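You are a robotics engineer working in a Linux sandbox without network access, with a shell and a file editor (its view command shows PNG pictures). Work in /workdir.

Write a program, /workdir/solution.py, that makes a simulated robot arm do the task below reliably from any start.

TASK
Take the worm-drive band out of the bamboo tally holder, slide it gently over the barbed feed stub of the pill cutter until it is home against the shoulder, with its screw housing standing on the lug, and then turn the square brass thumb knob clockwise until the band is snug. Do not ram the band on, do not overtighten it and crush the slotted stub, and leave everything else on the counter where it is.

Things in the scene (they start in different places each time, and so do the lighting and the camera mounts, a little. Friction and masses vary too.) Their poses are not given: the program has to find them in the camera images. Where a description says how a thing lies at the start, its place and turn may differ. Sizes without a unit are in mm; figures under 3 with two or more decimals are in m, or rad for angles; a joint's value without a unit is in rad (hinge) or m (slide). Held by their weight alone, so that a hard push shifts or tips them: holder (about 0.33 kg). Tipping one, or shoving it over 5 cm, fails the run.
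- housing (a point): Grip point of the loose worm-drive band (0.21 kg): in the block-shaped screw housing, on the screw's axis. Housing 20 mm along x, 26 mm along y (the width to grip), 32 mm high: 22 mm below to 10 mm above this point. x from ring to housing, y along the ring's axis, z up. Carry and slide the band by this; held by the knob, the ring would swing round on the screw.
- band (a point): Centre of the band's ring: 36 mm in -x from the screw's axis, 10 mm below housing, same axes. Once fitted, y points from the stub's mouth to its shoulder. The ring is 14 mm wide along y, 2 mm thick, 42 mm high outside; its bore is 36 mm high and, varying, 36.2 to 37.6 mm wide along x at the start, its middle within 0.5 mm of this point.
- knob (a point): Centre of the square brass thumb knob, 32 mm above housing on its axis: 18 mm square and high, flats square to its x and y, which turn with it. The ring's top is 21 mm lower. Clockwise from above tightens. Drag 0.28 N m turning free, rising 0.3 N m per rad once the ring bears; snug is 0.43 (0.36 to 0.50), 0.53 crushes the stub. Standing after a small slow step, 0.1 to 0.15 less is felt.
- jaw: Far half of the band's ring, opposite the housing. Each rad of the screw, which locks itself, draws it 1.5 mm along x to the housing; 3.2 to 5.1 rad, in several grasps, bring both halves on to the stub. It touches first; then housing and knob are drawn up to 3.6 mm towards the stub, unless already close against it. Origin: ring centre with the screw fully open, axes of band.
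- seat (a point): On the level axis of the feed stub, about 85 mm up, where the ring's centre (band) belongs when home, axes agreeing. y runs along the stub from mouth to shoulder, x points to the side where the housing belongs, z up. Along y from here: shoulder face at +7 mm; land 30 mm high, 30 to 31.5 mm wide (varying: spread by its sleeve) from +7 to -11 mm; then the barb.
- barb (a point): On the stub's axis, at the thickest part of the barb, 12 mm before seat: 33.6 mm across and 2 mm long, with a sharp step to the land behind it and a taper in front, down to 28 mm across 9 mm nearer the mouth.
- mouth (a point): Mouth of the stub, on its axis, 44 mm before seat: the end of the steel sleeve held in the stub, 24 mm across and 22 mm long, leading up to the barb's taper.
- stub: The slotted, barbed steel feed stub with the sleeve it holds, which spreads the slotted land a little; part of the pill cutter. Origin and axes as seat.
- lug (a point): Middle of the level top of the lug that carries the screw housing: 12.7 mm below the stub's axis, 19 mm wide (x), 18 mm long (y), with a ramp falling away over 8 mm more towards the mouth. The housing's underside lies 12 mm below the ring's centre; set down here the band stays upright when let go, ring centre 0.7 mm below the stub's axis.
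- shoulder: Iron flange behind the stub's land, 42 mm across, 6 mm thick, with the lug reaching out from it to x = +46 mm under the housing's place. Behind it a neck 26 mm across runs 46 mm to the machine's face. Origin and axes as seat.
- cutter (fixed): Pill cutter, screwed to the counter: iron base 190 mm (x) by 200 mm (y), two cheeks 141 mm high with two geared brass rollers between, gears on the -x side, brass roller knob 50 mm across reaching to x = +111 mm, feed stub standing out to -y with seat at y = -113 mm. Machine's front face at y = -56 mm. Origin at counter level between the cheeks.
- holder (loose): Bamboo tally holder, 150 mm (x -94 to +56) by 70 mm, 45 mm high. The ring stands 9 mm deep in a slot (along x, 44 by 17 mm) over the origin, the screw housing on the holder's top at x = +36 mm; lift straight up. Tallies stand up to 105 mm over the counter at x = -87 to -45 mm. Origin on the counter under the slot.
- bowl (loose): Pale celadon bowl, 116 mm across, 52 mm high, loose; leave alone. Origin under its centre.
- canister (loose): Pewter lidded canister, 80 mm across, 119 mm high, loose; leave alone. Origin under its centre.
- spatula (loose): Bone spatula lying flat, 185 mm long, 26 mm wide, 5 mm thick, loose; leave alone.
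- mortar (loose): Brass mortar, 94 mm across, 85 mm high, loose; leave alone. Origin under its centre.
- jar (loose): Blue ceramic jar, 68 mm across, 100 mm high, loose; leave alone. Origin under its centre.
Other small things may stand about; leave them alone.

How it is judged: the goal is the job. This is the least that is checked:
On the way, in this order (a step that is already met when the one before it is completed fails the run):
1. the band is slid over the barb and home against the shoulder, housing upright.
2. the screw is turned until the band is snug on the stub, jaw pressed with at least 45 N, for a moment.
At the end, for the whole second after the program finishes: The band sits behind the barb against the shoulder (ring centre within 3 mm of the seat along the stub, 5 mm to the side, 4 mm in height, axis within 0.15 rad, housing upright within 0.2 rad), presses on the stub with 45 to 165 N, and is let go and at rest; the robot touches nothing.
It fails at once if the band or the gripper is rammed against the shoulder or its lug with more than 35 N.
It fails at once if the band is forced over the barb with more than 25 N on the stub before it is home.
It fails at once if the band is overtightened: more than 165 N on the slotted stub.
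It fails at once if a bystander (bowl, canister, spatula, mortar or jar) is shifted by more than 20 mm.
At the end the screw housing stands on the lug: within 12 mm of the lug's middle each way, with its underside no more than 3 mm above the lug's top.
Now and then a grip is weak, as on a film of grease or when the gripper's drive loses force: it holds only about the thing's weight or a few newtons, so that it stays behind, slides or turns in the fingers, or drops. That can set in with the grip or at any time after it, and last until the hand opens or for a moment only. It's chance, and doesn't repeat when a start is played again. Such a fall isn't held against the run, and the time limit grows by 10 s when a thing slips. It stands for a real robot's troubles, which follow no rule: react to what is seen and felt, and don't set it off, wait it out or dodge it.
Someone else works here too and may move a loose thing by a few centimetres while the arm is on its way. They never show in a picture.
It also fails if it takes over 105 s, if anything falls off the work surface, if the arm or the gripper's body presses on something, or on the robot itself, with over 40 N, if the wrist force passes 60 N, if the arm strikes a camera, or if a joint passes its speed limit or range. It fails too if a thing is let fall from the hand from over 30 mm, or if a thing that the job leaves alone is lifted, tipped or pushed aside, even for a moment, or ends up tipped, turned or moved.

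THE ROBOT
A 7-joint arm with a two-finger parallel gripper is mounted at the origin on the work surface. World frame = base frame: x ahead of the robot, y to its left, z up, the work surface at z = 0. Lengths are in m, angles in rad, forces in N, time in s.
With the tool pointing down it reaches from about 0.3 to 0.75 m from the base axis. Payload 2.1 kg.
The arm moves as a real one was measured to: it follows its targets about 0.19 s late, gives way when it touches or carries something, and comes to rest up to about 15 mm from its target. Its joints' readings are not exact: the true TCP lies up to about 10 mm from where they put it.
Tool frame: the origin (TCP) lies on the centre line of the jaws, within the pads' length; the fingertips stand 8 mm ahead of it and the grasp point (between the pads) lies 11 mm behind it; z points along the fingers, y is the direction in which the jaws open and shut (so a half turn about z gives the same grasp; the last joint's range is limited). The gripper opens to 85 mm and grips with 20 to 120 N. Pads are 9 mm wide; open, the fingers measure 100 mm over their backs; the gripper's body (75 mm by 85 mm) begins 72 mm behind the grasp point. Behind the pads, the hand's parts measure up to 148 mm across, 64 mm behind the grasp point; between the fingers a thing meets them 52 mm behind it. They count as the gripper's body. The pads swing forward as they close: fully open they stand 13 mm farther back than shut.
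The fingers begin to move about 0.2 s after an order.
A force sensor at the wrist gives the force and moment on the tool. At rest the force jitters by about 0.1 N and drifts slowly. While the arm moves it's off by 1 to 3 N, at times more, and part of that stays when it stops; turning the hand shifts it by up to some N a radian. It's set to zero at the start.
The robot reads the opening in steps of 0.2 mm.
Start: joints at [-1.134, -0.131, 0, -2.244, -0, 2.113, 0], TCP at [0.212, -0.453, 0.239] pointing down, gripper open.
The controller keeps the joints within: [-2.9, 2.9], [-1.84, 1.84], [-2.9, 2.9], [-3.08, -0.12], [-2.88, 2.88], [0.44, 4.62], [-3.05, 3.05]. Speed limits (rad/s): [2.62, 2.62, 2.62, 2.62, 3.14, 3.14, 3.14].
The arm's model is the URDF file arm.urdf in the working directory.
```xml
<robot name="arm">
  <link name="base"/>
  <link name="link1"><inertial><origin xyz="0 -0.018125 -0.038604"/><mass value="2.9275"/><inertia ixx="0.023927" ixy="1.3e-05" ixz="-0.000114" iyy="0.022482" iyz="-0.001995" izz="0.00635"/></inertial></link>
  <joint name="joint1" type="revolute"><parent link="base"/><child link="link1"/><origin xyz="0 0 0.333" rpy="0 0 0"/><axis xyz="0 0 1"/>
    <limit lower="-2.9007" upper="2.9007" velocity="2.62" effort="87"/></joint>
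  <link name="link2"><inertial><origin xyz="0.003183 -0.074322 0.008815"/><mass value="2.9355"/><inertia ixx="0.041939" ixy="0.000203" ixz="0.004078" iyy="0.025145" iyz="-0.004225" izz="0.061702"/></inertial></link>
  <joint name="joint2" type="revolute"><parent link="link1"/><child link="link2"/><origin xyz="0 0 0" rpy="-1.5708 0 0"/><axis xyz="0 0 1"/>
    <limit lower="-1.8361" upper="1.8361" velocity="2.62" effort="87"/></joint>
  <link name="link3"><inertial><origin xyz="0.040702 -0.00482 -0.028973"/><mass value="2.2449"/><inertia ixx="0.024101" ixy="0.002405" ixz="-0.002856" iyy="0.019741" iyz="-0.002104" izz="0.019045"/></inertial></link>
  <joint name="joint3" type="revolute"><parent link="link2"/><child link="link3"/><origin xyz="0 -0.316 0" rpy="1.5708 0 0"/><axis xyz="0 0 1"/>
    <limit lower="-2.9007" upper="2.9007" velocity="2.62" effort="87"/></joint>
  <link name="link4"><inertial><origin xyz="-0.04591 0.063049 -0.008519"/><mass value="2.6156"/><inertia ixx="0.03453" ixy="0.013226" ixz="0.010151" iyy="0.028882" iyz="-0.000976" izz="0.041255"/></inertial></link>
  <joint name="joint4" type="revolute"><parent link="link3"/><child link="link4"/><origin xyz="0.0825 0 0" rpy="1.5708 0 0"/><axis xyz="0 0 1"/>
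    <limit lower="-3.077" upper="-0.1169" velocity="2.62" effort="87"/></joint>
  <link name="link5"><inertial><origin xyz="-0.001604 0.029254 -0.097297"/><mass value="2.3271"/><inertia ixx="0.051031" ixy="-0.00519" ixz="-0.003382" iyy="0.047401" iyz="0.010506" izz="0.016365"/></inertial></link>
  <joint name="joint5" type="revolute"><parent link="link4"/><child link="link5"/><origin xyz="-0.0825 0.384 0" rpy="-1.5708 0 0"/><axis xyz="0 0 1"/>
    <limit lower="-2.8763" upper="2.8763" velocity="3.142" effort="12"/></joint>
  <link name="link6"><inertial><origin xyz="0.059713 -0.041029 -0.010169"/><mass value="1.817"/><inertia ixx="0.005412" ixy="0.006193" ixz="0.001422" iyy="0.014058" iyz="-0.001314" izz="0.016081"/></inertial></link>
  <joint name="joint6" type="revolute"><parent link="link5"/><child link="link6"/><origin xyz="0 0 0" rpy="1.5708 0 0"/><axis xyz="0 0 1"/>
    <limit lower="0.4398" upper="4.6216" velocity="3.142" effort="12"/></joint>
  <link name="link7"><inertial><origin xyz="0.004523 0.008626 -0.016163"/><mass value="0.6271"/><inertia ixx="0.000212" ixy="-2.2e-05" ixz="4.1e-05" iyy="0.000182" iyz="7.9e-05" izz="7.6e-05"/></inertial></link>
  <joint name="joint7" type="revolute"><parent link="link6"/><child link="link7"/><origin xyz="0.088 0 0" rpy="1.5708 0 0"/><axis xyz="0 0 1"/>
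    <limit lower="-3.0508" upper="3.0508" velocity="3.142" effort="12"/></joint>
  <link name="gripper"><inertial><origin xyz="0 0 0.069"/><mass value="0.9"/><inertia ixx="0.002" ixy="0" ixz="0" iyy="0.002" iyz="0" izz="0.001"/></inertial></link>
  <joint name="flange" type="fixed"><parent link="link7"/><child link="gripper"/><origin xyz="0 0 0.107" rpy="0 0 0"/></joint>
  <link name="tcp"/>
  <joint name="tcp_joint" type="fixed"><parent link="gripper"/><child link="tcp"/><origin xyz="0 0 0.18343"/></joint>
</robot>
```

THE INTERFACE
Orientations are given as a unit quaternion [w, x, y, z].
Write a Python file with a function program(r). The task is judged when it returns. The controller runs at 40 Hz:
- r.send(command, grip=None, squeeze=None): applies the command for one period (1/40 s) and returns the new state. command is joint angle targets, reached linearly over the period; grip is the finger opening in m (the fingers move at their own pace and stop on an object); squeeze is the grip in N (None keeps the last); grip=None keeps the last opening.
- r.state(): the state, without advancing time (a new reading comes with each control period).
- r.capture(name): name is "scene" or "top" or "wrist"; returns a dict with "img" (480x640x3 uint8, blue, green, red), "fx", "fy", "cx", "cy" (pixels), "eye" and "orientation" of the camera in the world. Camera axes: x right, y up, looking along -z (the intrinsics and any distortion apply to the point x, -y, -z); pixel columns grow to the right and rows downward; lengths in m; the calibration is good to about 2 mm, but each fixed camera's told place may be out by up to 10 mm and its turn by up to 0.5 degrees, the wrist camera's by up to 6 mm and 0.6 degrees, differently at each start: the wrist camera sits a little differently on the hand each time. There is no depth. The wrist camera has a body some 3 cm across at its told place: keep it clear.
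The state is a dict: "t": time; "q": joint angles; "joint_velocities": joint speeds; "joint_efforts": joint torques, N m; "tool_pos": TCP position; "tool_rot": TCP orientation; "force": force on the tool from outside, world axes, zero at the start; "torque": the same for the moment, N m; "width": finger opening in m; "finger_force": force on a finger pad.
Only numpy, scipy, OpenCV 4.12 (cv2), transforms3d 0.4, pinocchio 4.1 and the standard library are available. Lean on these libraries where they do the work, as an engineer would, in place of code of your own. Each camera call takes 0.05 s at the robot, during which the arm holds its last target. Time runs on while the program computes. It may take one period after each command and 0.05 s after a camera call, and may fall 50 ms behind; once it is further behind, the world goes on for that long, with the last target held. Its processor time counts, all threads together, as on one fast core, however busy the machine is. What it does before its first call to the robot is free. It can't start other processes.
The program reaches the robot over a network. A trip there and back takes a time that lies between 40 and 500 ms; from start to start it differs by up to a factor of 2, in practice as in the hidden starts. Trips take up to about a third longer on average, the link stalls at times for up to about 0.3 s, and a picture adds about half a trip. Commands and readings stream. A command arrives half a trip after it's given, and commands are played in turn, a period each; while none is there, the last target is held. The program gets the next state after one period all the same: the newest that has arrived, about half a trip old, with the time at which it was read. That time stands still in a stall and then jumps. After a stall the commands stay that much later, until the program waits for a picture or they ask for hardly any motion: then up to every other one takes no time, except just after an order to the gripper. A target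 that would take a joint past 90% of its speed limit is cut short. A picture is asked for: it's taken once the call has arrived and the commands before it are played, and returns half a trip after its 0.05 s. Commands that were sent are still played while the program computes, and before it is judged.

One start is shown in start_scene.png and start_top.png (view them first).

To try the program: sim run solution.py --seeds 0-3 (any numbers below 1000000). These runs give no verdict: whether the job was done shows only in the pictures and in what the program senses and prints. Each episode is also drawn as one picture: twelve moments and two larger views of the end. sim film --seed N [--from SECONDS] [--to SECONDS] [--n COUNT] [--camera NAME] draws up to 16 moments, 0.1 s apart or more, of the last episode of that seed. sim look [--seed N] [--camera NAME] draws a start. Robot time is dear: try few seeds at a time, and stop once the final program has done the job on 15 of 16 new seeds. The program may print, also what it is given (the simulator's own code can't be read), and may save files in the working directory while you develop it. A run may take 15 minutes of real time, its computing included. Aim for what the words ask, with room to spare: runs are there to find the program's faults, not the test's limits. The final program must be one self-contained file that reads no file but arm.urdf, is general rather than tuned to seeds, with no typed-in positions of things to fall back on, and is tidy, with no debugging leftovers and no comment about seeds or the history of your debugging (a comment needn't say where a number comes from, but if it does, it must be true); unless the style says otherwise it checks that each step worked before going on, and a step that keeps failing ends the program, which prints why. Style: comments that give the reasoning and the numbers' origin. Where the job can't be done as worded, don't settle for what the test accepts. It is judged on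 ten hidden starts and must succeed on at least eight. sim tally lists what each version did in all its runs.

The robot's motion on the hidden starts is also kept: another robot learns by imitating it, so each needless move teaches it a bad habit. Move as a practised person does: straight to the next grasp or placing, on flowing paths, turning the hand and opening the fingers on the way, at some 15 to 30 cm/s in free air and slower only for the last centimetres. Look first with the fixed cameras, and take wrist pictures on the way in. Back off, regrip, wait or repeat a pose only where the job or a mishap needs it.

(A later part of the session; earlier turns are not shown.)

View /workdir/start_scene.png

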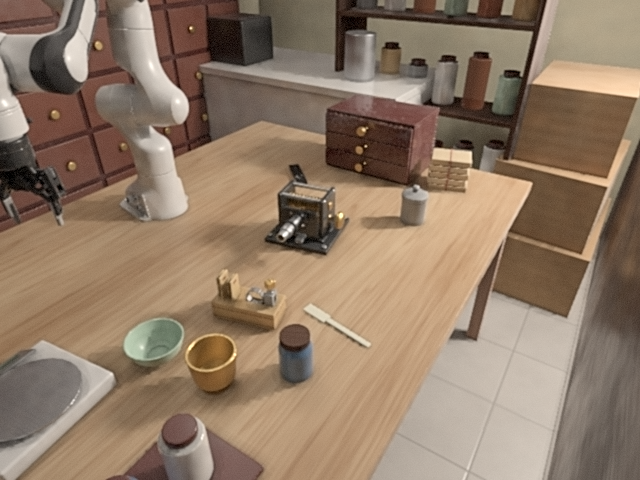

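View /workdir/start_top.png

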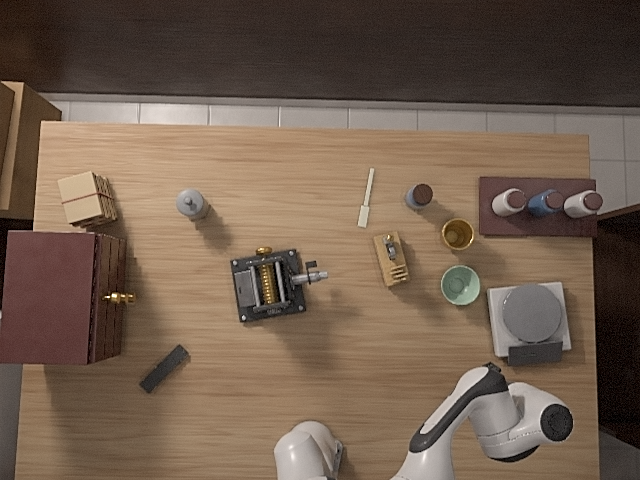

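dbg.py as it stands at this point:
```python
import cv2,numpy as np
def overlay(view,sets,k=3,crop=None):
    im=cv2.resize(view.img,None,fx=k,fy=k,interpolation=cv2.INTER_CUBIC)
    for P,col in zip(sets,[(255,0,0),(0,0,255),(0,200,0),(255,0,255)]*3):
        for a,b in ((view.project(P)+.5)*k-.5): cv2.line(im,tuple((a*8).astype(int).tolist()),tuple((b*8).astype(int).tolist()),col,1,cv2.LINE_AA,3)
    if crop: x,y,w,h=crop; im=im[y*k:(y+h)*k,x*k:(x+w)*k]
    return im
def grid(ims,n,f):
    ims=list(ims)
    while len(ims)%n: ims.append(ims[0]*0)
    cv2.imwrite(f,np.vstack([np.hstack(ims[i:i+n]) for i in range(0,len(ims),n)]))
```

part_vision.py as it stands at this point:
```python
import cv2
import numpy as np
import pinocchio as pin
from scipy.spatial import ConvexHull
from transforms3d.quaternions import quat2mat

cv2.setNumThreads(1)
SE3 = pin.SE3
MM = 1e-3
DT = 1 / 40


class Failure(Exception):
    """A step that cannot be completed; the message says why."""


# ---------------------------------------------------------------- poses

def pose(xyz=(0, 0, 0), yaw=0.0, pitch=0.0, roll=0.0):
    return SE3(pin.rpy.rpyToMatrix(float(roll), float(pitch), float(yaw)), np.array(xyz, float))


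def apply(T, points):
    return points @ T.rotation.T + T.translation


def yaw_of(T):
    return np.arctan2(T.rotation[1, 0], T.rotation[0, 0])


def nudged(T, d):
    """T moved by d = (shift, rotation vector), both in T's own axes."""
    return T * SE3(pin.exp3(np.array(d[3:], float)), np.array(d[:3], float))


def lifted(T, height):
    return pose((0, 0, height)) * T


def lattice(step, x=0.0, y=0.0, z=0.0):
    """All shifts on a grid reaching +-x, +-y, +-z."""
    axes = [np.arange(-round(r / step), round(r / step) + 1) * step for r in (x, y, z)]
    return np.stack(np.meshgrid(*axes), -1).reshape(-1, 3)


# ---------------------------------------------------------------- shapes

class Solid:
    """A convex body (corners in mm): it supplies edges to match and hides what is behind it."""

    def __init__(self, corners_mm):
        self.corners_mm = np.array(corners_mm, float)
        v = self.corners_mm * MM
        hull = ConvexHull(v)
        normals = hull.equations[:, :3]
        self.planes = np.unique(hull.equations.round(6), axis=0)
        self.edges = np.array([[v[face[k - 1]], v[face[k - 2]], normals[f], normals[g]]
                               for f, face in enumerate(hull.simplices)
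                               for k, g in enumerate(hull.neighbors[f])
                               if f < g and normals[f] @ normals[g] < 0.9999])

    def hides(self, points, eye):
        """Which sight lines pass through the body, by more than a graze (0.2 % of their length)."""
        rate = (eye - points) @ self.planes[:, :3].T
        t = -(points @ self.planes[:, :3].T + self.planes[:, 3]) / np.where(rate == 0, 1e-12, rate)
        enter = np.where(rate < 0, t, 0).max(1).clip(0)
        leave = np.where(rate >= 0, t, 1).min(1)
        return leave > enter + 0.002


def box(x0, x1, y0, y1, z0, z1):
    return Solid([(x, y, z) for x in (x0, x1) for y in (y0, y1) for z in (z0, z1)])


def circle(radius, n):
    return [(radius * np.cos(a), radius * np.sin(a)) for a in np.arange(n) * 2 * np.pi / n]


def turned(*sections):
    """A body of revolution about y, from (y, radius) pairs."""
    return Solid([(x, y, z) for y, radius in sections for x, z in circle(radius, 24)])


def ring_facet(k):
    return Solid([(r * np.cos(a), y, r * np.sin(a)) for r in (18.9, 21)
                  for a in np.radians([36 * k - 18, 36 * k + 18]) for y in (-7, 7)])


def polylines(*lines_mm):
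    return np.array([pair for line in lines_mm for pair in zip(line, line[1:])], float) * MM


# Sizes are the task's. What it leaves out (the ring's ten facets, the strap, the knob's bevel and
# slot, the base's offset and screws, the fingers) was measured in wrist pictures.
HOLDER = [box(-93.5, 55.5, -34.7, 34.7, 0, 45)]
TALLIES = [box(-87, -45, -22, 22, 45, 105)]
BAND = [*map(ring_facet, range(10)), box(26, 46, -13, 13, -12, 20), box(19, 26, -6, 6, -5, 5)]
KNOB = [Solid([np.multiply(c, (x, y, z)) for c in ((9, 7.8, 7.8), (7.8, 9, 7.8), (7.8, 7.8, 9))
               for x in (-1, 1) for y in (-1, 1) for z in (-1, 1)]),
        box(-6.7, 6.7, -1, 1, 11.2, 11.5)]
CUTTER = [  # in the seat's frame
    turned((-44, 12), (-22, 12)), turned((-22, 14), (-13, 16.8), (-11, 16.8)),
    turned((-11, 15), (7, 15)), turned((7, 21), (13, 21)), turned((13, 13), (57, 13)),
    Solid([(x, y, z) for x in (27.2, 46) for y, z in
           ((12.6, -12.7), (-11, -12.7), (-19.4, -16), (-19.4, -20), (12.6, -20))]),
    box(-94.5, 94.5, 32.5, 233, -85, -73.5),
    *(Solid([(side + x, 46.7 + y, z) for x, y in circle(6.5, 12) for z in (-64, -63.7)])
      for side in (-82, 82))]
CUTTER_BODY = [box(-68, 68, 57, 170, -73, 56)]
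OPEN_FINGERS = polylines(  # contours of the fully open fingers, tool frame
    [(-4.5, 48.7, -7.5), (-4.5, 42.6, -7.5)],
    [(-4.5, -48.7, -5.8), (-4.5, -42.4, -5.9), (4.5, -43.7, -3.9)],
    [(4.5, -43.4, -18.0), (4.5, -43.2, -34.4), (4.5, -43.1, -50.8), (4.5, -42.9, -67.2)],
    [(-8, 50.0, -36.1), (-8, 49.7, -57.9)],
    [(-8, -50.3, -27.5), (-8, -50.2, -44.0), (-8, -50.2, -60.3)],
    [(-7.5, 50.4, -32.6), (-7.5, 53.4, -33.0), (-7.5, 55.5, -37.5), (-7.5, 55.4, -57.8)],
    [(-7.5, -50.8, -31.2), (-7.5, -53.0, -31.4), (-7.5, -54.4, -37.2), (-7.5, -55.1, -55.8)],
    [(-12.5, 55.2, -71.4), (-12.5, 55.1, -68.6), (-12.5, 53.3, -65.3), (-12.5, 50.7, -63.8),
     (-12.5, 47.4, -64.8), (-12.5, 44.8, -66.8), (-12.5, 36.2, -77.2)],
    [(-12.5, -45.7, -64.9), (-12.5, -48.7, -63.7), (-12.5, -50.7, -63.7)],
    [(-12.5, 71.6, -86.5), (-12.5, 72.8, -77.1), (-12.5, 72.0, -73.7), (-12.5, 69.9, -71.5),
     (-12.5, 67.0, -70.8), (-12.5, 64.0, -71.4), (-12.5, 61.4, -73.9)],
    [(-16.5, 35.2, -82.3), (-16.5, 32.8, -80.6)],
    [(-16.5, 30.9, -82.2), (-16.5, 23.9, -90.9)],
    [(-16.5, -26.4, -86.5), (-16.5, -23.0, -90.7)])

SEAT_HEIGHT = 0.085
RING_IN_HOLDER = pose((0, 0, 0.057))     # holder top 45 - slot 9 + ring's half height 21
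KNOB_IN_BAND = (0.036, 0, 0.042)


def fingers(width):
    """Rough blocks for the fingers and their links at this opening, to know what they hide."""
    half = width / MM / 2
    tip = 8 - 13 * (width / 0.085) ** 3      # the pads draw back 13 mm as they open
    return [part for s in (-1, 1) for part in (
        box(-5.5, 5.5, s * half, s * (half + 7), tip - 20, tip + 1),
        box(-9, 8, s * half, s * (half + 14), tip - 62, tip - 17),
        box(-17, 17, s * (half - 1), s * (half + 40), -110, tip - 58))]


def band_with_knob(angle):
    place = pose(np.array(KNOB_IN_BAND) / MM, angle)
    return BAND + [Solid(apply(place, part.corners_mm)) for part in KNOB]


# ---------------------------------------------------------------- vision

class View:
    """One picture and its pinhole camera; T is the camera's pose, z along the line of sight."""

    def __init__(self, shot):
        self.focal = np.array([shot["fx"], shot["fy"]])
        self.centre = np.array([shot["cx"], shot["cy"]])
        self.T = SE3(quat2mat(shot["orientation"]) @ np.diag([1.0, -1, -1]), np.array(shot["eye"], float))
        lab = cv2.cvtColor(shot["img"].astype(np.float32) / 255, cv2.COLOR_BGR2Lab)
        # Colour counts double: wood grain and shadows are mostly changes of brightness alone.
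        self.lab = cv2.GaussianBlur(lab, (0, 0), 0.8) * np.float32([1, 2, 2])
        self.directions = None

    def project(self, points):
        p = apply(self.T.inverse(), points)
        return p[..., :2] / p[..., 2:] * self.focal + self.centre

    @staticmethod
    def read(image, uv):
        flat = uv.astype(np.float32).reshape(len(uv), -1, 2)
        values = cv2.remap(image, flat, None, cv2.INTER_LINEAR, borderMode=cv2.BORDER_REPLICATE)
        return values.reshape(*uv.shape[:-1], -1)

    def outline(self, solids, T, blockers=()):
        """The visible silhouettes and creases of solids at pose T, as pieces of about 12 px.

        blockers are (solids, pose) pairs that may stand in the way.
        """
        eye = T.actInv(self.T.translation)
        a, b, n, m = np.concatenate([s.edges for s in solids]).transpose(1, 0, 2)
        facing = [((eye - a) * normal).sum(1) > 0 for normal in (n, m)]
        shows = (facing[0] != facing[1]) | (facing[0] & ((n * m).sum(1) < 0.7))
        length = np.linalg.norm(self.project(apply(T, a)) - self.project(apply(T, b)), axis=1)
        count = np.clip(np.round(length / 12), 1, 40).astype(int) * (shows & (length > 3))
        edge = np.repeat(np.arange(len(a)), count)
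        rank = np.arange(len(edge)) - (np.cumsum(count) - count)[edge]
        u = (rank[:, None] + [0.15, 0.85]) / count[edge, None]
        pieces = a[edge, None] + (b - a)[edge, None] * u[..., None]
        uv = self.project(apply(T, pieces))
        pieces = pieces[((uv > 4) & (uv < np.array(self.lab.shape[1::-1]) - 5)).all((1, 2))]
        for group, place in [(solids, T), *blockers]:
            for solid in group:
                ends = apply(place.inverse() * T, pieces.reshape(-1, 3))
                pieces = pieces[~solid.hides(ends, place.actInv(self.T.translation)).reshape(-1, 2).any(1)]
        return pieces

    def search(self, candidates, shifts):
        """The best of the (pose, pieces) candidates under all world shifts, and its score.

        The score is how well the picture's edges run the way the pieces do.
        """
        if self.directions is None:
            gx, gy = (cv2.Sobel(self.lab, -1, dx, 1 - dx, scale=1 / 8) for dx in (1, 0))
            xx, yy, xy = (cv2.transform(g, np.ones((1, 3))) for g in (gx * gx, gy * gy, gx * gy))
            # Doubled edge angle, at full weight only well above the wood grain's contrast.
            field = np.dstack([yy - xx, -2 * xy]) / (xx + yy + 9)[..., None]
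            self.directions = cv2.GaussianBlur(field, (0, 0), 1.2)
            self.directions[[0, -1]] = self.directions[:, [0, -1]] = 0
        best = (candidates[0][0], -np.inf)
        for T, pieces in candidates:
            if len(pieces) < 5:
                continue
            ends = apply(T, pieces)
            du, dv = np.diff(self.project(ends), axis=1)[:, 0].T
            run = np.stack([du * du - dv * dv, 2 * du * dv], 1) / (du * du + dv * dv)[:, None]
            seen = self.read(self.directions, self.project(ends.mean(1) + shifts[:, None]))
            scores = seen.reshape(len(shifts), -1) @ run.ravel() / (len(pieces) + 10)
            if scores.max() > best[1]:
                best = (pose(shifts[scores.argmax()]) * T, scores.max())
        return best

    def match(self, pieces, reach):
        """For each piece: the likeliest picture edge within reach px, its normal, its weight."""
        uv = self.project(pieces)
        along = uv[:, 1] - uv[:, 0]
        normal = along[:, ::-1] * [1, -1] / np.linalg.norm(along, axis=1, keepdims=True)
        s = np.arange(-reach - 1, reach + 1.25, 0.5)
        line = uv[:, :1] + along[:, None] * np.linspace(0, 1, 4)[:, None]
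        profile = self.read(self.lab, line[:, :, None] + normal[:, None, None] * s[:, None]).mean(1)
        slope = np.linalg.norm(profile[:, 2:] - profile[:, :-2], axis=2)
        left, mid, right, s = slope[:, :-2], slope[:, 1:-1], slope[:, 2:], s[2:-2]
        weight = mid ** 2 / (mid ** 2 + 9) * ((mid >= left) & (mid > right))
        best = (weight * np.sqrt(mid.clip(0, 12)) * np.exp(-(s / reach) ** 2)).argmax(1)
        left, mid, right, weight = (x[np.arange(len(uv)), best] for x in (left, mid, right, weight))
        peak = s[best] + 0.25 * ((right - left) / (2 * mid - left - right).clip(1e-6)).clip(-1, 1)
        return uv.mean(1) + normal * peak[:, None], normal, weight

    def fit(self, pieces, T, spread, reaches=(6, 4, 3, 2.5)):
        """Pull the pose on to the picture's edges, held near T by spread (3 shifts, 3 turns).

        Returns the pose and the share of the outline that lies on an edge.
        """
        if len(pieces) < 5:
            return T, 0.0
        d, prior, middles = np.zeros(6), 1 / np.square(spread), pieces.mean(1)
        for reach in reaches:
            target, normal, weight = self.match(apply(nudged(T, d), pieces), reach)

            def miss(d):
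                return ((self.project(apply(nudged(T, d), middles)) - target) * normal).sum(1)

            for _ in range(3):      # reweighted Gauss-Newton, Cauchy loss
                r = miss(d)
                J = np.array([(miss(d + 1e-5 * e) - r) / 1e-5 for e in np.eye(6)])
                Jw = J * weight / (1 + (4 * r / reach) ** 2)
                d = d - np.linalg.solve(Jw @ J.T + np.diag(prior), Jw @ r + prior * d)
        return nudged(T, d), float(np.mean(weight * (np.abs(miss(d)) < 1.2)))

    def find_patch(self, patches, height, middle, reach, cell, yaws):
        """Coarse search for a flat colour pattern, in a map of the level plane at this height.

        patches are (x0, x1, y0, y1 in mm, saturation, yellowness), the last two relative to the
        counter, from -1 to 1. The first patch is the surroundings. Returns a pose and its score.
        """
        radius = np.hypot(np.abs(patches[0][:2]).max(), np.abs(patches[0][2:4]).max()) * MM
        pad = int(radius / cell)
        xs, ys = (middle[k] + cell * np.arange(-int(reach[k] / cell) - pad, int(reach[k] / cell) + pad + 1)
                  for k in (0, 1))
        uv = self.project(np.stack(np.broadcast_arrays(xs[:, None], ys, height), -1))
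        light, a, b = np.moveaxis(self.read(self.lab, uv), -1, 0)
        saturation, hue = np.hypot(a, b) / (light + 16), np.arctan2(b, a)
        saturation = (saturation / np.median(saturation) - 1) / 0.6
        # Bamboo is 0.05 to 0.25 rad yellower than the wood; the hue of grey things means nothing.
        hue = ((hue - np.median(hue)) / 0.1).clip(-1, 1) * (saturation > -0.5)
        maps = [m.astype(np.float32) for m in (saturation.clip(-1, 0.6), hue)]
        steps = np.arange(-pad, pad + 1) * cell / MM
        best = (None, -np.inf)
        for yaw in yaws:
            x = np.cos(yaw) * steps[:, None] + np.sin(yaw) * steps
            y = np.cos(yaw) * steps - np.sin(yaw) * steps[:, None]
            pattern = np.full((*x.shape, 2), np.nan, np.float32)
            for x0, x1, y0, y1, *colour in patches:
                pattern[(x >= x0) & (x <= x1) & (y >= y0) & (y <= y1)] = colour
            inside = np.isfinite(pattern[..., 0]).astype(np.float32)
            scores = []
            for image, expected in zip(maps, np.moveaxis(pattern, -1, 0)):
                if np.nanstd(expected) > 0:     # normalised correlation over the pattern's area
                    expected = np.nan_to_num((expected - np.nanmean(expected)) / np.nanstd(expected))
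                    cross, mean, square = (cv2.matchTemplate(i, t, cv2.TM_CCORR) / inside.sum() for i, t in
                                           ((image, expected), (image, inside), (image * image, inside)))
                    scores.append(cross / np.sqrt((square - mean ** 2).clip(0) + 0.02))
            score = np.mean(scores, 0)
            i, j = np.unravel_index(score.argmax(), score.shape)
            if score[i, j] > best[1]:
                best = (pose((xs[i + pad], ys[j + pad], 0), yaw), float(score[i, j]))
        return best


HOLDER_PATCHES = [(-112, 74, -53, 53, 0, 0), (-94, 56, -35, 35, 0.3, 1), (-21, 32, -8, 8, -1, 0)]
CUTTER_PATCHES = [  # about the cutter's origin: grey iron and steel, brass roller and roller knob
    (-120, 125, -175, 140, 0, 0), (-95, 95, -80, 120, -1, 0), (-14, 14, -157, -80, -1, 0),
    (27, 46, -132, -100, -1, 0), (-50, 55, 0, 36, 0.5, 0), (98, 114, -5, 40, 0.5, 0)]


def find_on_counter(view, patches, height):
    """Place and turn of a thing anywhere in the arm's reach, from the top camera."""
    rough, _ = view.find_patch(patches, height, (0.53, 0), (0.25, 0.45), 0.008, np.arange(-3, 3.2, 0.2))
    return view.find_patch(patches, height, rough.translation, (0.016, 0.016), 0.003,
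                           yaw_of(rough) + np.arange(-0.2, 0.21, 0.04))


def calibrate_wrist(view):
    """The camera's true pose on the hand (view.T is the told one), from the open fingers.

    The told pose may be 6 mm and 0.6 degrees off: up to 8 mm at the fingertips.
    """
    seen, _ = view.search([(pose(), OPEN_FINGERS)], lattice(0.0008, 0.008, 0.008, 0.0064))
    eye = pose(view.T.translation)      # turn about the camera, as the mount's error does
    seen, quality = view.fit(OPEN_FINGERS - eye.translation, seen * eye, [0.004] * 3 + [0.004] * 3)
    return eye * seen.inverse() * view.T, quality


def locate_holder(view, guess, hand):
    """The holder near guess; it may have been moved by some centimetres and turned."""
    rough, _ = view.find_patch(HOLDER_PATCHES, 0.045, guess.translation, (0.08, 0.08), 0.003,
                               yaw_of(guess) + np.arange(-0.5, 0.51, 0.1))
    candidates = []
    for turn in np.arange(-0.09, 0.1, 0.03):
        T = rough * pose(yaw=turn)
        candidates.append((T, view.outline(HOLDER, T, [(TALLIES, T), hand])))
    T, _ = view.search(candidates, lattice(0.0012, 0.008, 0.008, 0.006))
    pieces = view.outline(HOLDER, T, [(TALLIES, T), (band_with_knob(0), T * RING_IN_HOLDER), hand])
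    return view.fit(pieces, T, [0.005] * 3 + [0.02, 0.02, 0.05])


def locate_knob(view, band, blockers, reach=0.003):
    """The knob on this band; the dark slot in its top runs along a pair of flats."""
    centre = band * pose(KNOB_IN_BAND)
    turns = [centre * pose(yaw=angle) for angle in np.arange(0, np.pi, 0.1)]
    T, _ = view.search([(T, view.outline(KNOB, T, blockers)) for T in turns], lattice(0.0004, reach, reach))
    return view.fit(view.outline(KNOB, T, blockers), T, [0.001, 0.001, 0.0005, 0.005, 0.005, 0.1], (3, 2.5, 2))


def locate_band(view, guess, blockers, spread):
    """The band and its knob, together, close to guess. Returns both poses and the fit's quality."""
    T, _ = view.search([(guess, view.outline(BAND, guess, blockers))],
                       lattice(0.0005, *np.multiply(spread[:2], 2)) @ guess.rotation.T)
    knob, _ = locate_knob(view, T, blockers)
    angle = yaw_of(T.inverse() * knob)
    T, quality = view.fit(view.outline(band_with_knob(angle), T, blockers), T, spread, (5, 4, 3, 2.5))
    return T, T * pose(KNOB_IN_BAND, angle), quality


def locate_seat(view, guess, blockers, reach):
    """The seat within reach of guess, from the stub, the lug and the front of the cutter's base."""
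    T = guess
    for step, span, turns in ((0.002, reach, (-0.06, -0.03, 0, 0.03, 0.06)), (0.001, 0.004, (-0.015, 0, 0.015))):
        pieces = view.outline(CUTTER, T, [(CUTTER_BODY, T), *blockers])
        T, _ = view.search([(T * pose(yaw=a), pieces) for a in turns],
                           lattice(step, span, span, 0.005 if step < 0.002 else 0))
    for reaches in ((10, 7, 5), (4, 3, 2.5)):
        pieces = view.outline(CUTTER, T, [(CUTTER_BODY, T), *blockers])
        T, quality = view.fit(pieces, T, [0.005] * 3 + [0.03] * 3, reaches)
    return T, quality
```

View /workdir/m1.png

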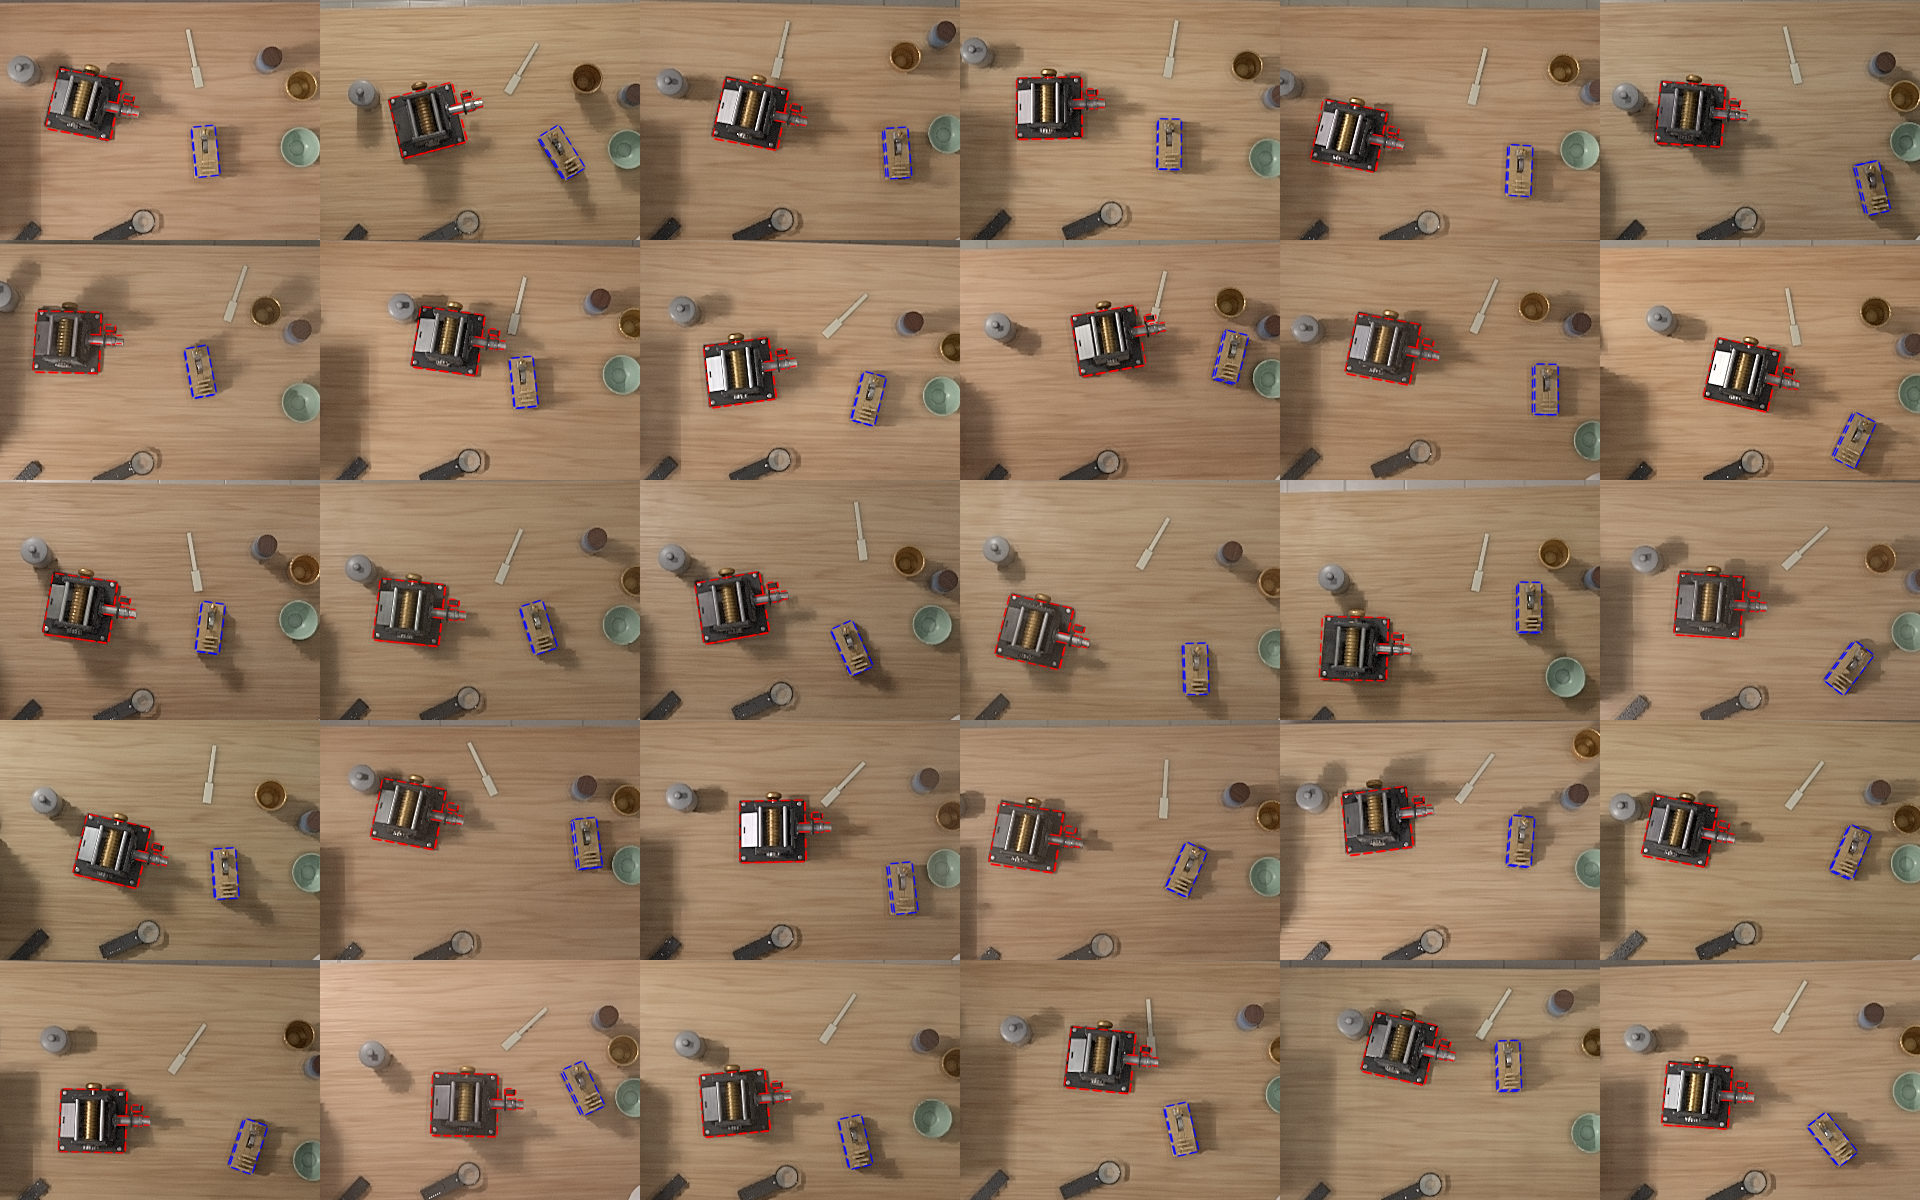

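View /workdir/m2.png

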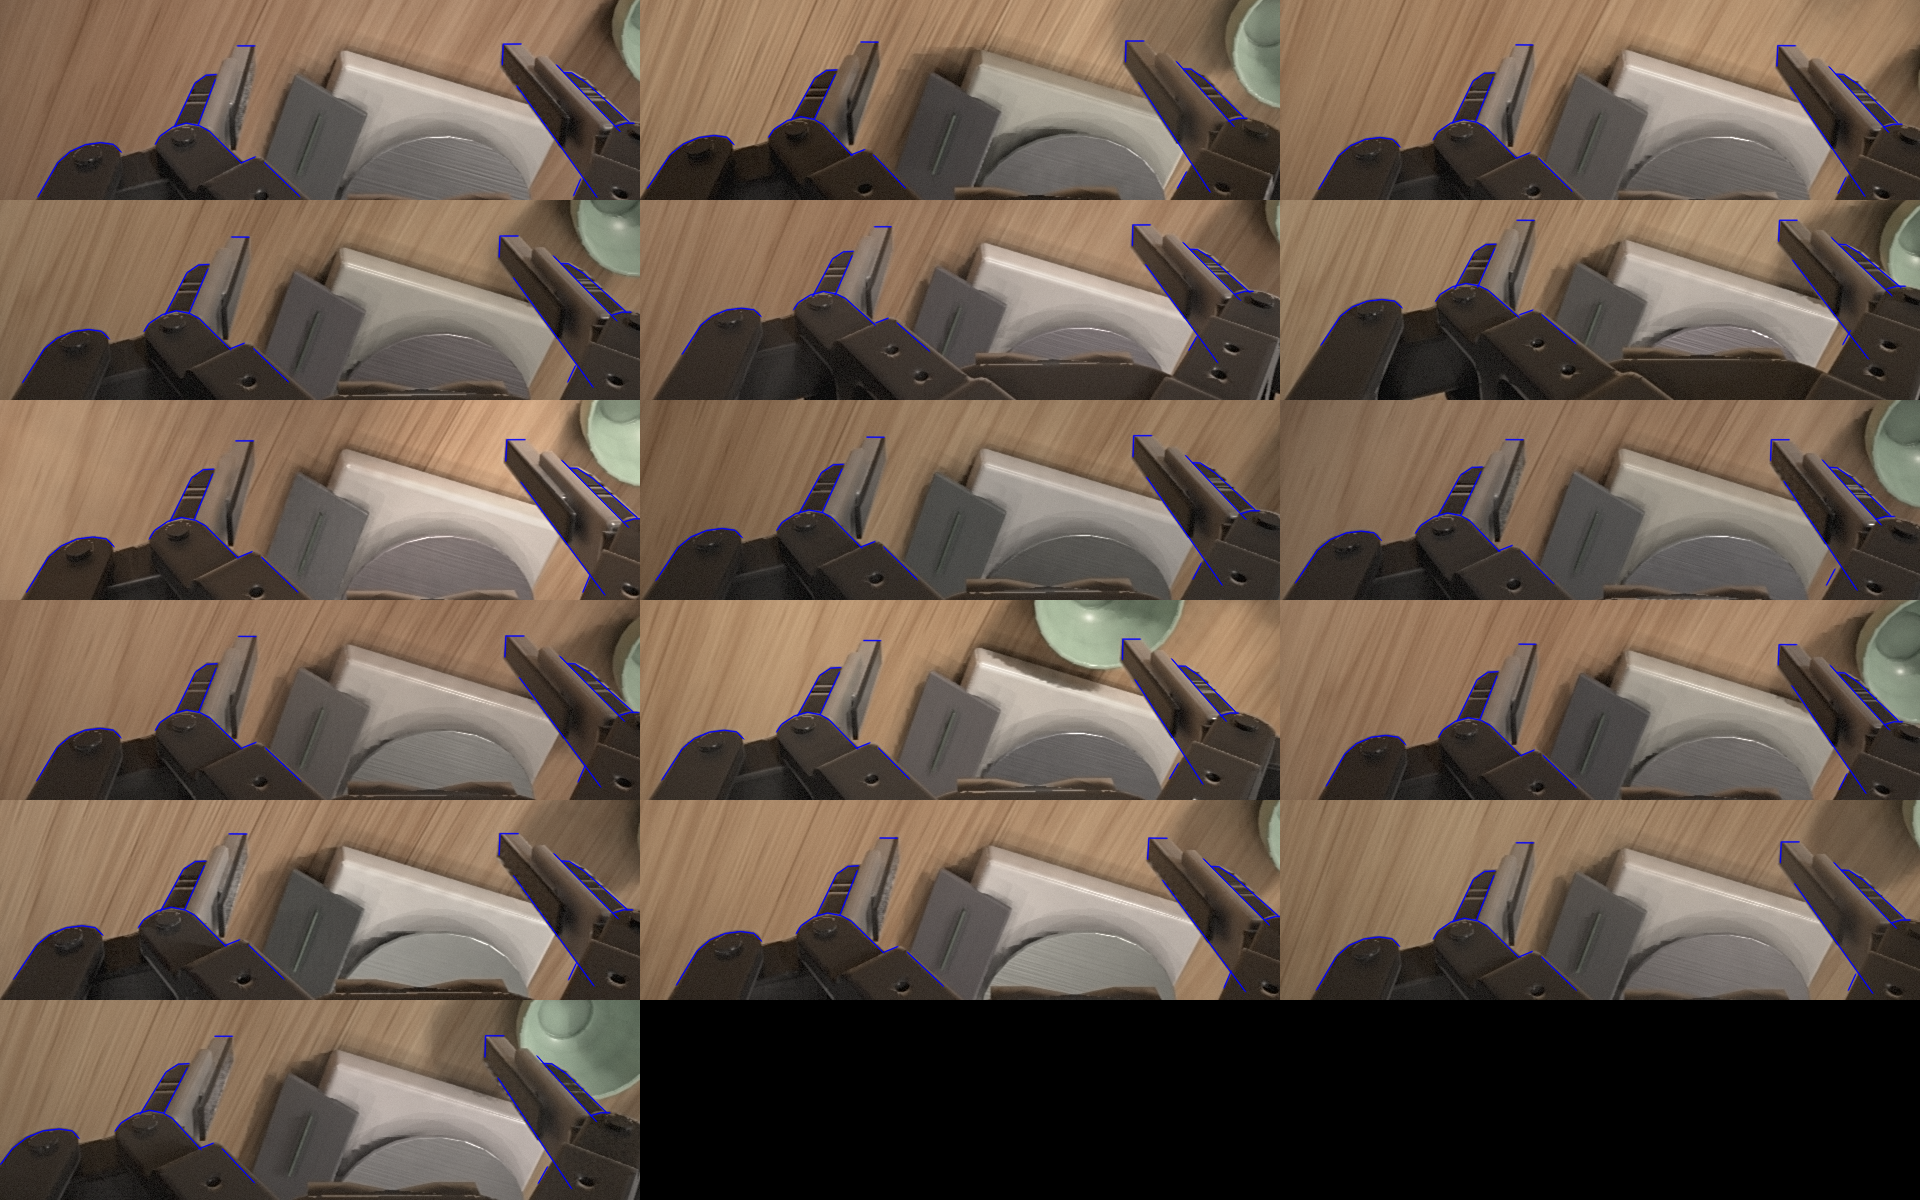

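```bash
cd /workdir; sed -i 's/, (4.5, -43.1, -50.8), (4.5, -42.9, -67.2)\]/, (4.5, -43.1, -50.8)]/' part_vision.py
cat > part_arm.py <<'E'


# ---------------------------------------------------------------- arm

HAND_DOWN = pose(roll=np.pi)    # fingers down, wrist camera on the -x side


class Arm:
    """Streams hand poses to the arm's soft, sticky joint servos.

    The joint torques read in trial moves fit a spring at the flange plus a spring in each joint,
    working against dry friction and a little unbalanced weight. Left alone that leaves the hand
    5 to 10 mm short, so each target is set ahead by the stretch that friction and any wanted
    force call for. This needs no feedback over the slow link, and bounds the force in a contact.
    """
    FLANGE_SPRING = np.diag([400.0] * 3 + [15.0] * 3)
    JOINT_SPRING = np.diag([40.0, 30, 50, 25, 35, 25, 10])
    FRICTION = np.array([0.55, 1.0, 0, 0.85, 0.6, 0.6, 0.4])
    UNBALANCE = np.array([0.1, -1.15, 0, 0.55, 0, 0, 0])
    SOLVED = [0, 1, 3, 4, 5, 6]     # joint 3 is spare; it stays where friction leaves it

    def __init__(self, robot):
        self.robot = robot
        self.model = pin.buildModelFromUrdf("arm.urdf")
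        self.data = self.model.createData()
        self.tcp, self.flange = self.model.getFrameId("tcp"), self.model.getFrameId("gripper")
        self.state = robot.state()
        self.q = np.array(self.state["q"], float)       # where the joints are meant to be
        self.heading = np.zeros(7)                      # which way each last moved, -1 to 1
        self.exert = np.zeros(3)                        # force the hand is to exert, world axes
        self.tilt = np.eye(3)                           # true turn of the hand against its readings

    def kinematics(self, q, frame):
        J = pin.computeFrameJacobian(self.model, self.data, q, frame, pin.LOCAL_WORLD_ALIGNED)
        return pin.updateFramePlacement(self.model, self.data, frame).copy(), J

    def levelled(self, T):
        return SE3(self.tilt @ T.rotation, T.translation)

    def target(self):
        return self.levelled(self.kinematics(self.q, self.tcp)[0])

    def hand(self):
        return self.levelled(self.kinematics(np.array(self.state["q"]), self.tcp)[0])

    def solve(self, goal, q):
        q = q.copy()
        for _ in range(20):
            T, J = self.kinematics(q, self.tcp)
            error = np.r_[goal.translation - T.translation, pin.log3(self.tilt.T @ goal.rotation @ T.rotation.T)]
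            if np.abs(error).max() < 1e-5:
                return q
            change = np.linalg.solve(J[:, self.SOLVED], error)
            q[self.SOLVED] += change / max(1, np.abs(change).max() / 0.4)
        raise Failure("the arm cannot reach a pose it needs")

    def step(self, q=None, grip=None, squeeze=None):
        if q is not None:
            # Friction changes sides over the first 2 mrad of a reversal.
            self.heading = (self.heading + ((q - self.q) / 0.001).clip(-0.3, 0.3)).clip(-1, 1)
            self.q = q
        Jf, Jt = self.kinematics(self.q, self.flange)[1], self.kinematics(self.q, self.tcp)[1]
        torque = self.FRICTION * self.heading + self.UNBALANCE + Jt[:3].T @ self.exert
        stretch = np.linalg.solve(Jf.T @ self.FLANGE_SPRING @ Jf + self.JOINT_SPRING, torque)
        self.state = self.robot.send(self.q + stretch, grip=grip, squeeze=squeeze)

    def wait(self, seconds, until=None):
        for _ in range(round(seconds / DT)):
            self.step()
            if until and until():
                return True
        return False

    def press(self, force, seconds):
        """Stay, and bring the exerted force to this value."""
        for self.exert in np.linspace(self.exert, force, round(seconds / DT)):
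            self.heading *= 0.8
            self.step()

    def move(self, goal, via=(), speed=0.25, spin=0.0, even=False, stop=None):
        """Flow to goal along a Bezier curve with control points via; False if stop() cut it short.

        speed is the peak. spin is a turn of the last joint that is part of the move, for turns
        that must not go the short way round. even keeps a steady pace, for sliding in contact.
        """
        start = self.target()
        points = np.array([start.translation, *via, goal.translation])
        curve = BPoly(points[:, None], [0, 1])(np.linspace(0, 1, 60))
        arc = np.r_[0, np.linalg.norm(np.diff(curve, axis=0), axis=1).cumsum()]
        turn = pin.log3(start.rotation.T @ (goal * pose(yaw=-spin)).rotation)
        # A minimum-jerk move peaks at 1.875 times its mean speed, the even one at 1.2 times.
        peak = 1.2 if even else 1.875
        seconds = max(peak * arc[-1] / speed, peak * np.linalg.norm(turn) / 1.3, peak * abs(spin) / 2.4,
                      0.25 + 2.2 * np.sqrt(arc[-1]))
        u = np.linspace(0, 1, round(seconds / DT) + 1)[1:]
        pace = np.minimum(1, np.minimum(u, 1 - u) * 6) if even else (u * (1 - u)) ** 2
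        for s in pace.cumsum() / pace.sum():
            place = np.array([np.interp(s * arc[-1], arc, c) for c in curve.T])
            q = self.q.copy()
            q[2] += 0.1 * (self.state["q"][2] - q[2])
            self.step(self.solve(SE3(start.rotation @ pin.exp3(s * turn), place) * pose(yaw=s * spin), q))
            if stop and stop():
                return False
        return True

    def halt(self):
        """Take the place where the hand is as its target."""
        self.q = np.array(self.state["q"], float)
        self.heading[:] = 0

    def grip(self, opening, squeeze=None):
        """Order the fingers and wait until they have stopped; returns the opening."""
        self.step(grip=opening, squeeze=squeeze)
        widths = []

        def stopped():
            widths.append((self.state["t"], self.state["width"]))
            (now, width), first = widths[-1], widths[0][1]
            recent = [w for t, w in widths if t > now - 0.1]
            return abs(width - opening) < 0.003 or (abs(width - first) > 0.002 and np.ptp(recent) < 0.0003
                                                    and len(set(widths[-len(recent):])) > 2)

        self.wait(2.0, stopped)
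        return self.state["width"]
E
cat > part_job.py <<'E'


# ---------------------------------------------------------------- the job

# Fingertips (8 mm ahead of the TCP) 13 mm down the housing's 32 mm: a long bearing for the pads,
# 9 mm clear of whatever the housing stands on.
HOUSING_GRASP = pose((0.036, 0, 0.005)) * HAND_DOWN
# Fingertips 3 mm below the knob, 9 mm above the ring and the housing.
KNOB_GRASP = pose((0, 0, -0.004)) * HAND_DOWN
OPENING = 0.046     # 10 mm to spare on each side of the housing and of the knob's corners
BAND_WEIGHT = 0.21 * 9.81


class Job:
    def __init__(self, robot):
        self.robot = robot
        self.arm = Arm(robot)

    def survey(self):
        arm = self.arm
        top = View(self.robot.capture("top"))
        wrist = View(self.robot.capture("wrist"))
        self.holder, holder_score = find_on_counter(top, HOLDER_PATCHES, 0.045)
        cutter, cutter_score = find_on_counter(top, CUTTER_PATCHES, 0.05)
        self.seat = cutter * pose((0, -0.113, SEAT_HEIGHT))
        wrist.T = self.told_mount = arm.hand().inverse() * wrist.T
        self.mount, quality = calibrate_wrist(wrist)
        dbg('survey', holder_score, cutter_score, quality, self.holder, self.seat)

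    def look(self):
        """A wrist picture, the hand's pose in it, and the fingers as things in the way."""
        view = View(self.robot.capture("wrist"))
        self.arm.state = self.robot.state()
        hand = self.arm.levelled(view.T * self.told_mount.inverse())
        view.T = hand * self.mount
        dbg('  look err', (hand.translation - self.arm.target().translation) * 1e3, pin.log3(hand.rotation@self.arm.target().rotation.T)*1e3)
        return view, hand, (fingers(self.arm.state["width"]), hand)

    def bump_guard(self, limit):
        rest = np.array(self.arm.state["force"])
        return lambda: np.linalg.norm(self.arm.state["force"] - rest) > limit

    def see_band_in_holder(self):
        view, hand, in_way = self.look()
        self.holder, q1 = locate_holder(view, self.holder, in_way)
        band, knob, q2 = locate_band(view, self.holder * RING_IN_HOLDER, [(HOLDER, self.holder), in_way],
                                     [0.0015, 0.001, 0.0005, 0.01, 0.01, 0.03])
        dbg('holder', q1, self.holder, 'band', q2, self.holder.inverse() * band, yaw_of(knob))
        show(view, (HOLDER, self.holder), (BAND, band), (KNOB, knob))
        self.holder = pose(self.holder.translation, yaw_of(self.holder))
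        grip_point = (band * HOUSING_GRASP).translation
        return pose(grip_point, yaw_of(band)) * HAND_DOWN

    def pick(self):
        arm = self.arm
        grasp = self.holder * RING_IN_HOLDER * HOUSING_GRASP
        arm.step(grip=OPENING)
        arm.move(lifted(grasp, 0.12), speed=0.4)
        grasp = self.see_band_in_holder()
        arm.move(lifted(grasp, 0.062))
        grasp = self.see_band_in_holder()
        arm.move(grasp, via=[lifted(grasp, 0.05).translation], speed=0.11)
        arm.wait(0.1)
        width = arm.grip(0, 100)
        dbg('gripped', width, arm.hand().translation * 1e3 - grasp.translation * 1e3, arm.state['force'])
        self.held = arm.hand().inverse() * grasp * HOUSING_GRASP.inverse()
        self.held = SE3(HOUSING_GRASP.inverse().rotation, self.held.translation * [1, 0, 1])

    def see_stub(self, reach):
        view, hand, in_way = self.look()
        band, knob, q2 = locate_band(view, hand * self.held, [in_way], [0.002, 0.0005, 0.0015, 0.005, 0.03, 0.005])
        self.held = hand.inverse() * band
        seat, q1 = locate_seat(view, self.seat, [in_way, (BAND, band)], reach)
        dbg('seat', q1, seat, 'held', q2, self.held, 'rel', seat.inverse() * band, yaw_of(band.inverse() * knob))
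        show(view, (CUTTER, seat), (BAND, band), (KNOB, knob))
        self.level(seat, hand)

    def level(self, seat, hand):
        """The stub is level, so its tilt in the picture is an error in the joints' readings."""
        right = pin.exp3(np.cross(seat.rotation[:, 2], [0, 0, 1]))
        self.arm.tilt = right @ self.arm.tilt
        self.seat = SE3(right @ seat.rotation, hand.translation + right @ (seat.translation - hand.translation))
        return right

    def hand_for(self, along, up=0.0):
        """Where the hand must be for the ring's centre to be this far along and above the axis."""
        return self.seat * pose((0, along, up)) * self.held.inverse()

    def fit_band(self):
        arm = self.arm
        arm.exert = np.array([0, 0, BAND_WEIGHT])
        goal = self.hand_for(-0.075, 0.045)
        arm.move(goal, via=[lifted(arm.target(), h).translation for h in (0.07, 0.11)], speed=0.3)
        self.see_stub(0.04)
        arm.move(self.hand_for(-0.060), via=[self.hand_for(-0.066, 0.01).translation], speed=0.12)
        arm.wait(0.15)
        self.see_stub(0.004)
        dbg('force', arm.state['force'])
        arm.move(self.hand_for(0), via=[self.hand_for(-0.056).translation], speed=0.035, even=True)
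        dbg('force', arm.state['force'])
        arm.press(self.seat.rotation @ [0, 6, -1], 0.4)
        arm.wait(0.5)
        dbg('force', arm.state['force'], self.seat.inverse() * arm.hand() * self.held)
        self.see_stub(0.002)
        arm.halt()
        arm.press([0, 0, 0], 0.25)
        self.band = arm.hand() * self.held
        arm.grip(OPENING)

    def see_fitted(self):
        view, hand, in_way = self.look()
        band, knob, q2 = locate_band(view, self.seat, [in_way, (CUTTER[:6], self.seat)], [0.002, 0.002, 0.0007, 0.02, 0.02, 0.05])
        seat, q1 = locate_seat(view, self.seat, [in_way, (BAND, band)], 0.002)
        dbg('fitted', q1, seat, q2, 'rel', seat.inverse() * band, yaw_of(band.inverse() * knob))
        show(view, (CUTTER, seat), (BAND, band), (KNOB, knob))
        return knob

    def tighten(self):
        arm = self.arm
        arm.move(lifted(arm.target(), 0.033))
        knob = self.see_fitted()
        turned = 0.0
        free = []
        for _ in range(2):
            grasp = pose(knob.translation, yaw_of(knob)) * KNOB_GRASP
            spin = yaw_of(arm.target()) - yaw_of(grasp)
            spin = (arm.q[6] + spin + 2.95) % (np.pi / 2) - 2.95 - arm.q[6]
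            grasp = pose(knob.translation, yaw_of(arm.target()) - spin) * KNOB_GRASP
            arm.move(grasp, spin=spin)
            arm.wait(0.2)
            width = arm.grip(0, 100)
            zero = np.array(arm.state['torque'])
            dbg('knob', width, arm.hand().translation * 1e3 - grasp.translation * 1e3, arm.state['force'], zero, arm.q[6])
            arm.press(self.seat.rotation @ [0, 7, -2], 0.3)
            start = arm.q[6] - turned
            limit, speed, still = 3.2, 0, 0
            while still < 40:
                s = arm.state
                angle, torque = s['q'][6] - start, s['torque'][2]
                if s['joint_velocities'][6] > 0.15:
                    free.append((angle, torque))
                    old = [t for a, t in free if angle - 1.3 < a < angle - 0.6]
                    if old and angle > 2.6:
                        limit = max(3.2, angle + (0.14 - max(0, np.mean([t for _, t in free[-3:]]) - np.median(old))) / 0.3)
                left = min(limit + start, 2.95) - arm.q[6]
                speed = max(0, min(speed + 4 * DT, 1.3, left * 6))
                still = still + 1 if speed < 0.05 else 0
                q = arm.q.copy()
                q[6] += speed * DT
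                arm.step(q)
            turned = arm.state['q'][6] - start
            dbg('turned', turned, limit, arm.state['torque'], arm.q[6])
            arm.press([0, 0, 0], 0.25)
            arm.grip(OPENING)
            if arm.q[6] < 2.9:
                break
            knob = pose(knob.translation, yaw_of(arm.hand()))
        arm.move(lifted(arm.target(), 0.05))
        self.see_fitted()


def program(r):
    job = Job(r)
    try:
        job.survey()
        job.pick()
        job.fit_band()
        job.tighten()
    except Failure as why:
        print("Stopped:", why)
E
cat > part_dev.py <<'E'


import pickle, time, os
LOG = dict(steps=[], shots=[], shows=[])
def fmt(a):
    if isinstance(a, SE3): return '<%s|%s>' % (' '.join('%.1f' % v for v in a.translation * 1e3), ' '.join('%.3f' % v for v in pin.rpy.matrixToRpy(a.rotation)))
    if isinstance(a, np.ndarray): return '[%s]' % ' '.join('%.2f' % v for v in a)
    return '%.4g' % a if isinstance(a, float) else str(a)
def dbg(*a): print('%.1f' % (LOG['steps'][-1][1]['t'] if LOG['steps'] else 0), *map(fmt, a))
def show(view, *things): LOG['shows'].append((len(LOG['shots']) - 1, view.T.homogeneous, [([s.corners_mm for s in m], T.homogeneous) for m, T in things]))
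class Rec:
    def __init__(s, r): s.r = r
    def state(s): return s.r.state()
    def send(s, c, grip=None, squeeze=None):
        st = s.r.send(c, grip=grip, squeeze=squeeze); LOG['steps'].append((np.array(c), st, grip)); return st
    def capture(s, n):
        c = s.r.capture(n); LOG['shots'].append(dict(c, name=n, state=s.r.state(), step=len(LOG['steps']))); return c
_program = program
def program(r):
    try: _program(Rec(r))
    finally:
        f = 'd/run_%d.pkl' % (time.time() * 1000 % 1e9); pickle.dump(LOG, open(f, 'wb')); print(f)
E
sed -i 's/^from scipy.spatial/from scipy.interpolate import BPoly\nfrom scipy.spatial/' part_vision.py
cat > shows.py <<'E'
import sys,pickle
from part_vision import *; from dbg import *
ims=[]
for f in sys.argv[1:]:
  L=pickle.load(open(f,'rb'))
  for i,T,things in L['shows']:
    v=View(L['shots'][i]); v.img=L['shots'][i]['img']; v.T=SE3(T); th=[([Solid(c) for c in m],SE3(P)) for m,P in things]
    im=overlay(v,[apply(P,v.outline(m,P,th)) for m,P in th],2,(190,90,320,380)); ims.append(im)
grid(ims,3 if len(ims)<10 else 5,'m1.png')
E
cat part_vision.py part_arm.py part_job.py part_dev.py > dev.py; sim run dev.py --seeds 0
```

```text
seed 0: ran (36.63 s, 1.32 s of it while the program computed)
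  peaks (forces smoothed over 0.04 s; joint_speed as a share of its limit): {'wrist_N': 23.3, 'joint_speed': 0.64}
  printed:
    0.0 survey 0.6814 0.8202 0.828 <512.0 -117.0 0.0|0.000 -0.000 0.080> <614.6 118.3 85.0|0.000 0.000 -0.200>
    3.0   look err [-3.46 0.87 -0.47] [0.78 -1.74 -15.18]
    3.0 holder 0.6646 <524.5 -129.2 3.2|0.001 0.000 0.043> band 0.2914 <-3.8 1.1 57.0|0.004 -0.002 -0.014> 1.596
    4.2   look err [-3.18 2.11 4.18] [2.35 0.03 3.26]
    4.2 holder 0.6708 <523.2 -127.1 1.5|0.001 -0.001 0.045> band 0.3096 <-3.6 2.6 57.0|0.002 -0.001 0.015> 1.833
    6.6 gripped 0.02124 [-0.47 0.50 -1.35] [-3.13 -1.11 0.61]
    8.1   look err [-4.93 1.89 -1.18] [3.53 -0.22 8.73]
    8.1 seat 0.5411 <609.6 107.3 83.7|-0.000 -0.017 -0.244> held 0.337 <-40.0 0.1 3.1|-3.140 -0.020 0.000> rel <-3.4 -63.1 45.7|0.006 0.037 0.053> 1.562
    9.4   look err [-1.53 -0.71 -3.79] [2.67 5.56 -1.62]
    9.4 seat 0.4458 <609.0 109.8 85.3|-0.000 0.004 -0.241> held 0.3298 <-40.1 0.2 2.5|-3.139 -0.016 0.000> rel <-1.3 -63.3 -3.9|0.003 -0.001 -0.005> 1.58
    9.4 force [-2.13 -0.67 -2.31]
    12.0 force [-7.20 -18.54 -0.71]
    12.9 force [-6.10 -23.50 0.35] <-0.5 -49.5 0.2|-0.053 0.023 0.014>
    12.9   look err [-12.06 -47.31 -0.74] [-46.24 34.26 14.31]
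    12.9 seat 0.4955 <609.2 110.4 85.9|0.003 -0.004 -0.241> held 0.2896 <-38.4 1.3 2.7|-3.139 -0.029 -0.002> rel <1.2 -51.2 -0.5|-0.056 0.039 0.015> 1.815
    14.7   look err [1.83 -1.09 -7.97] [-3.42 0.14 -1.04]
    14.7 fitted 0.5675 <609.0 108.3 85.7|-0.007 0.001 -0.242> 0.1383 rel <0.1 1.0 0.1|0.010 0.007 0.030> 1.592
    18.4 knob 0.001416 [-0.64 -1.64 -0.19] [1.40 -4.67 -0.01] [-0.26 -0.06 0.03] -2.802
    26.3 turned 5.764 6.147 [-0.20 -0.10 0.02] 2.95
    31.8 knob 0.002655 [-0.12 0.11 0.04] [-1.22 -5.20 0.00] [-0.27 0.10 0.04] -1.748
    33.1 turned 5.765 3.2 [-0.27 0.11 0.05] -1.748
    34.8   look err [0.71 1.60 -7.90] [5.23 1.26 -3.27]
    34.8 fitted 0.6426 <608.4 108.6 83.7|-0.003 -0.026 -0.240> 0.1369 rel <0.6 7.0 2.3|0.003 0.002 -0.045> 1.501
    d/run_222022121.pkl
seed 0 drawn, picture: /workdir/pics/film_4_0.png
1 run
```

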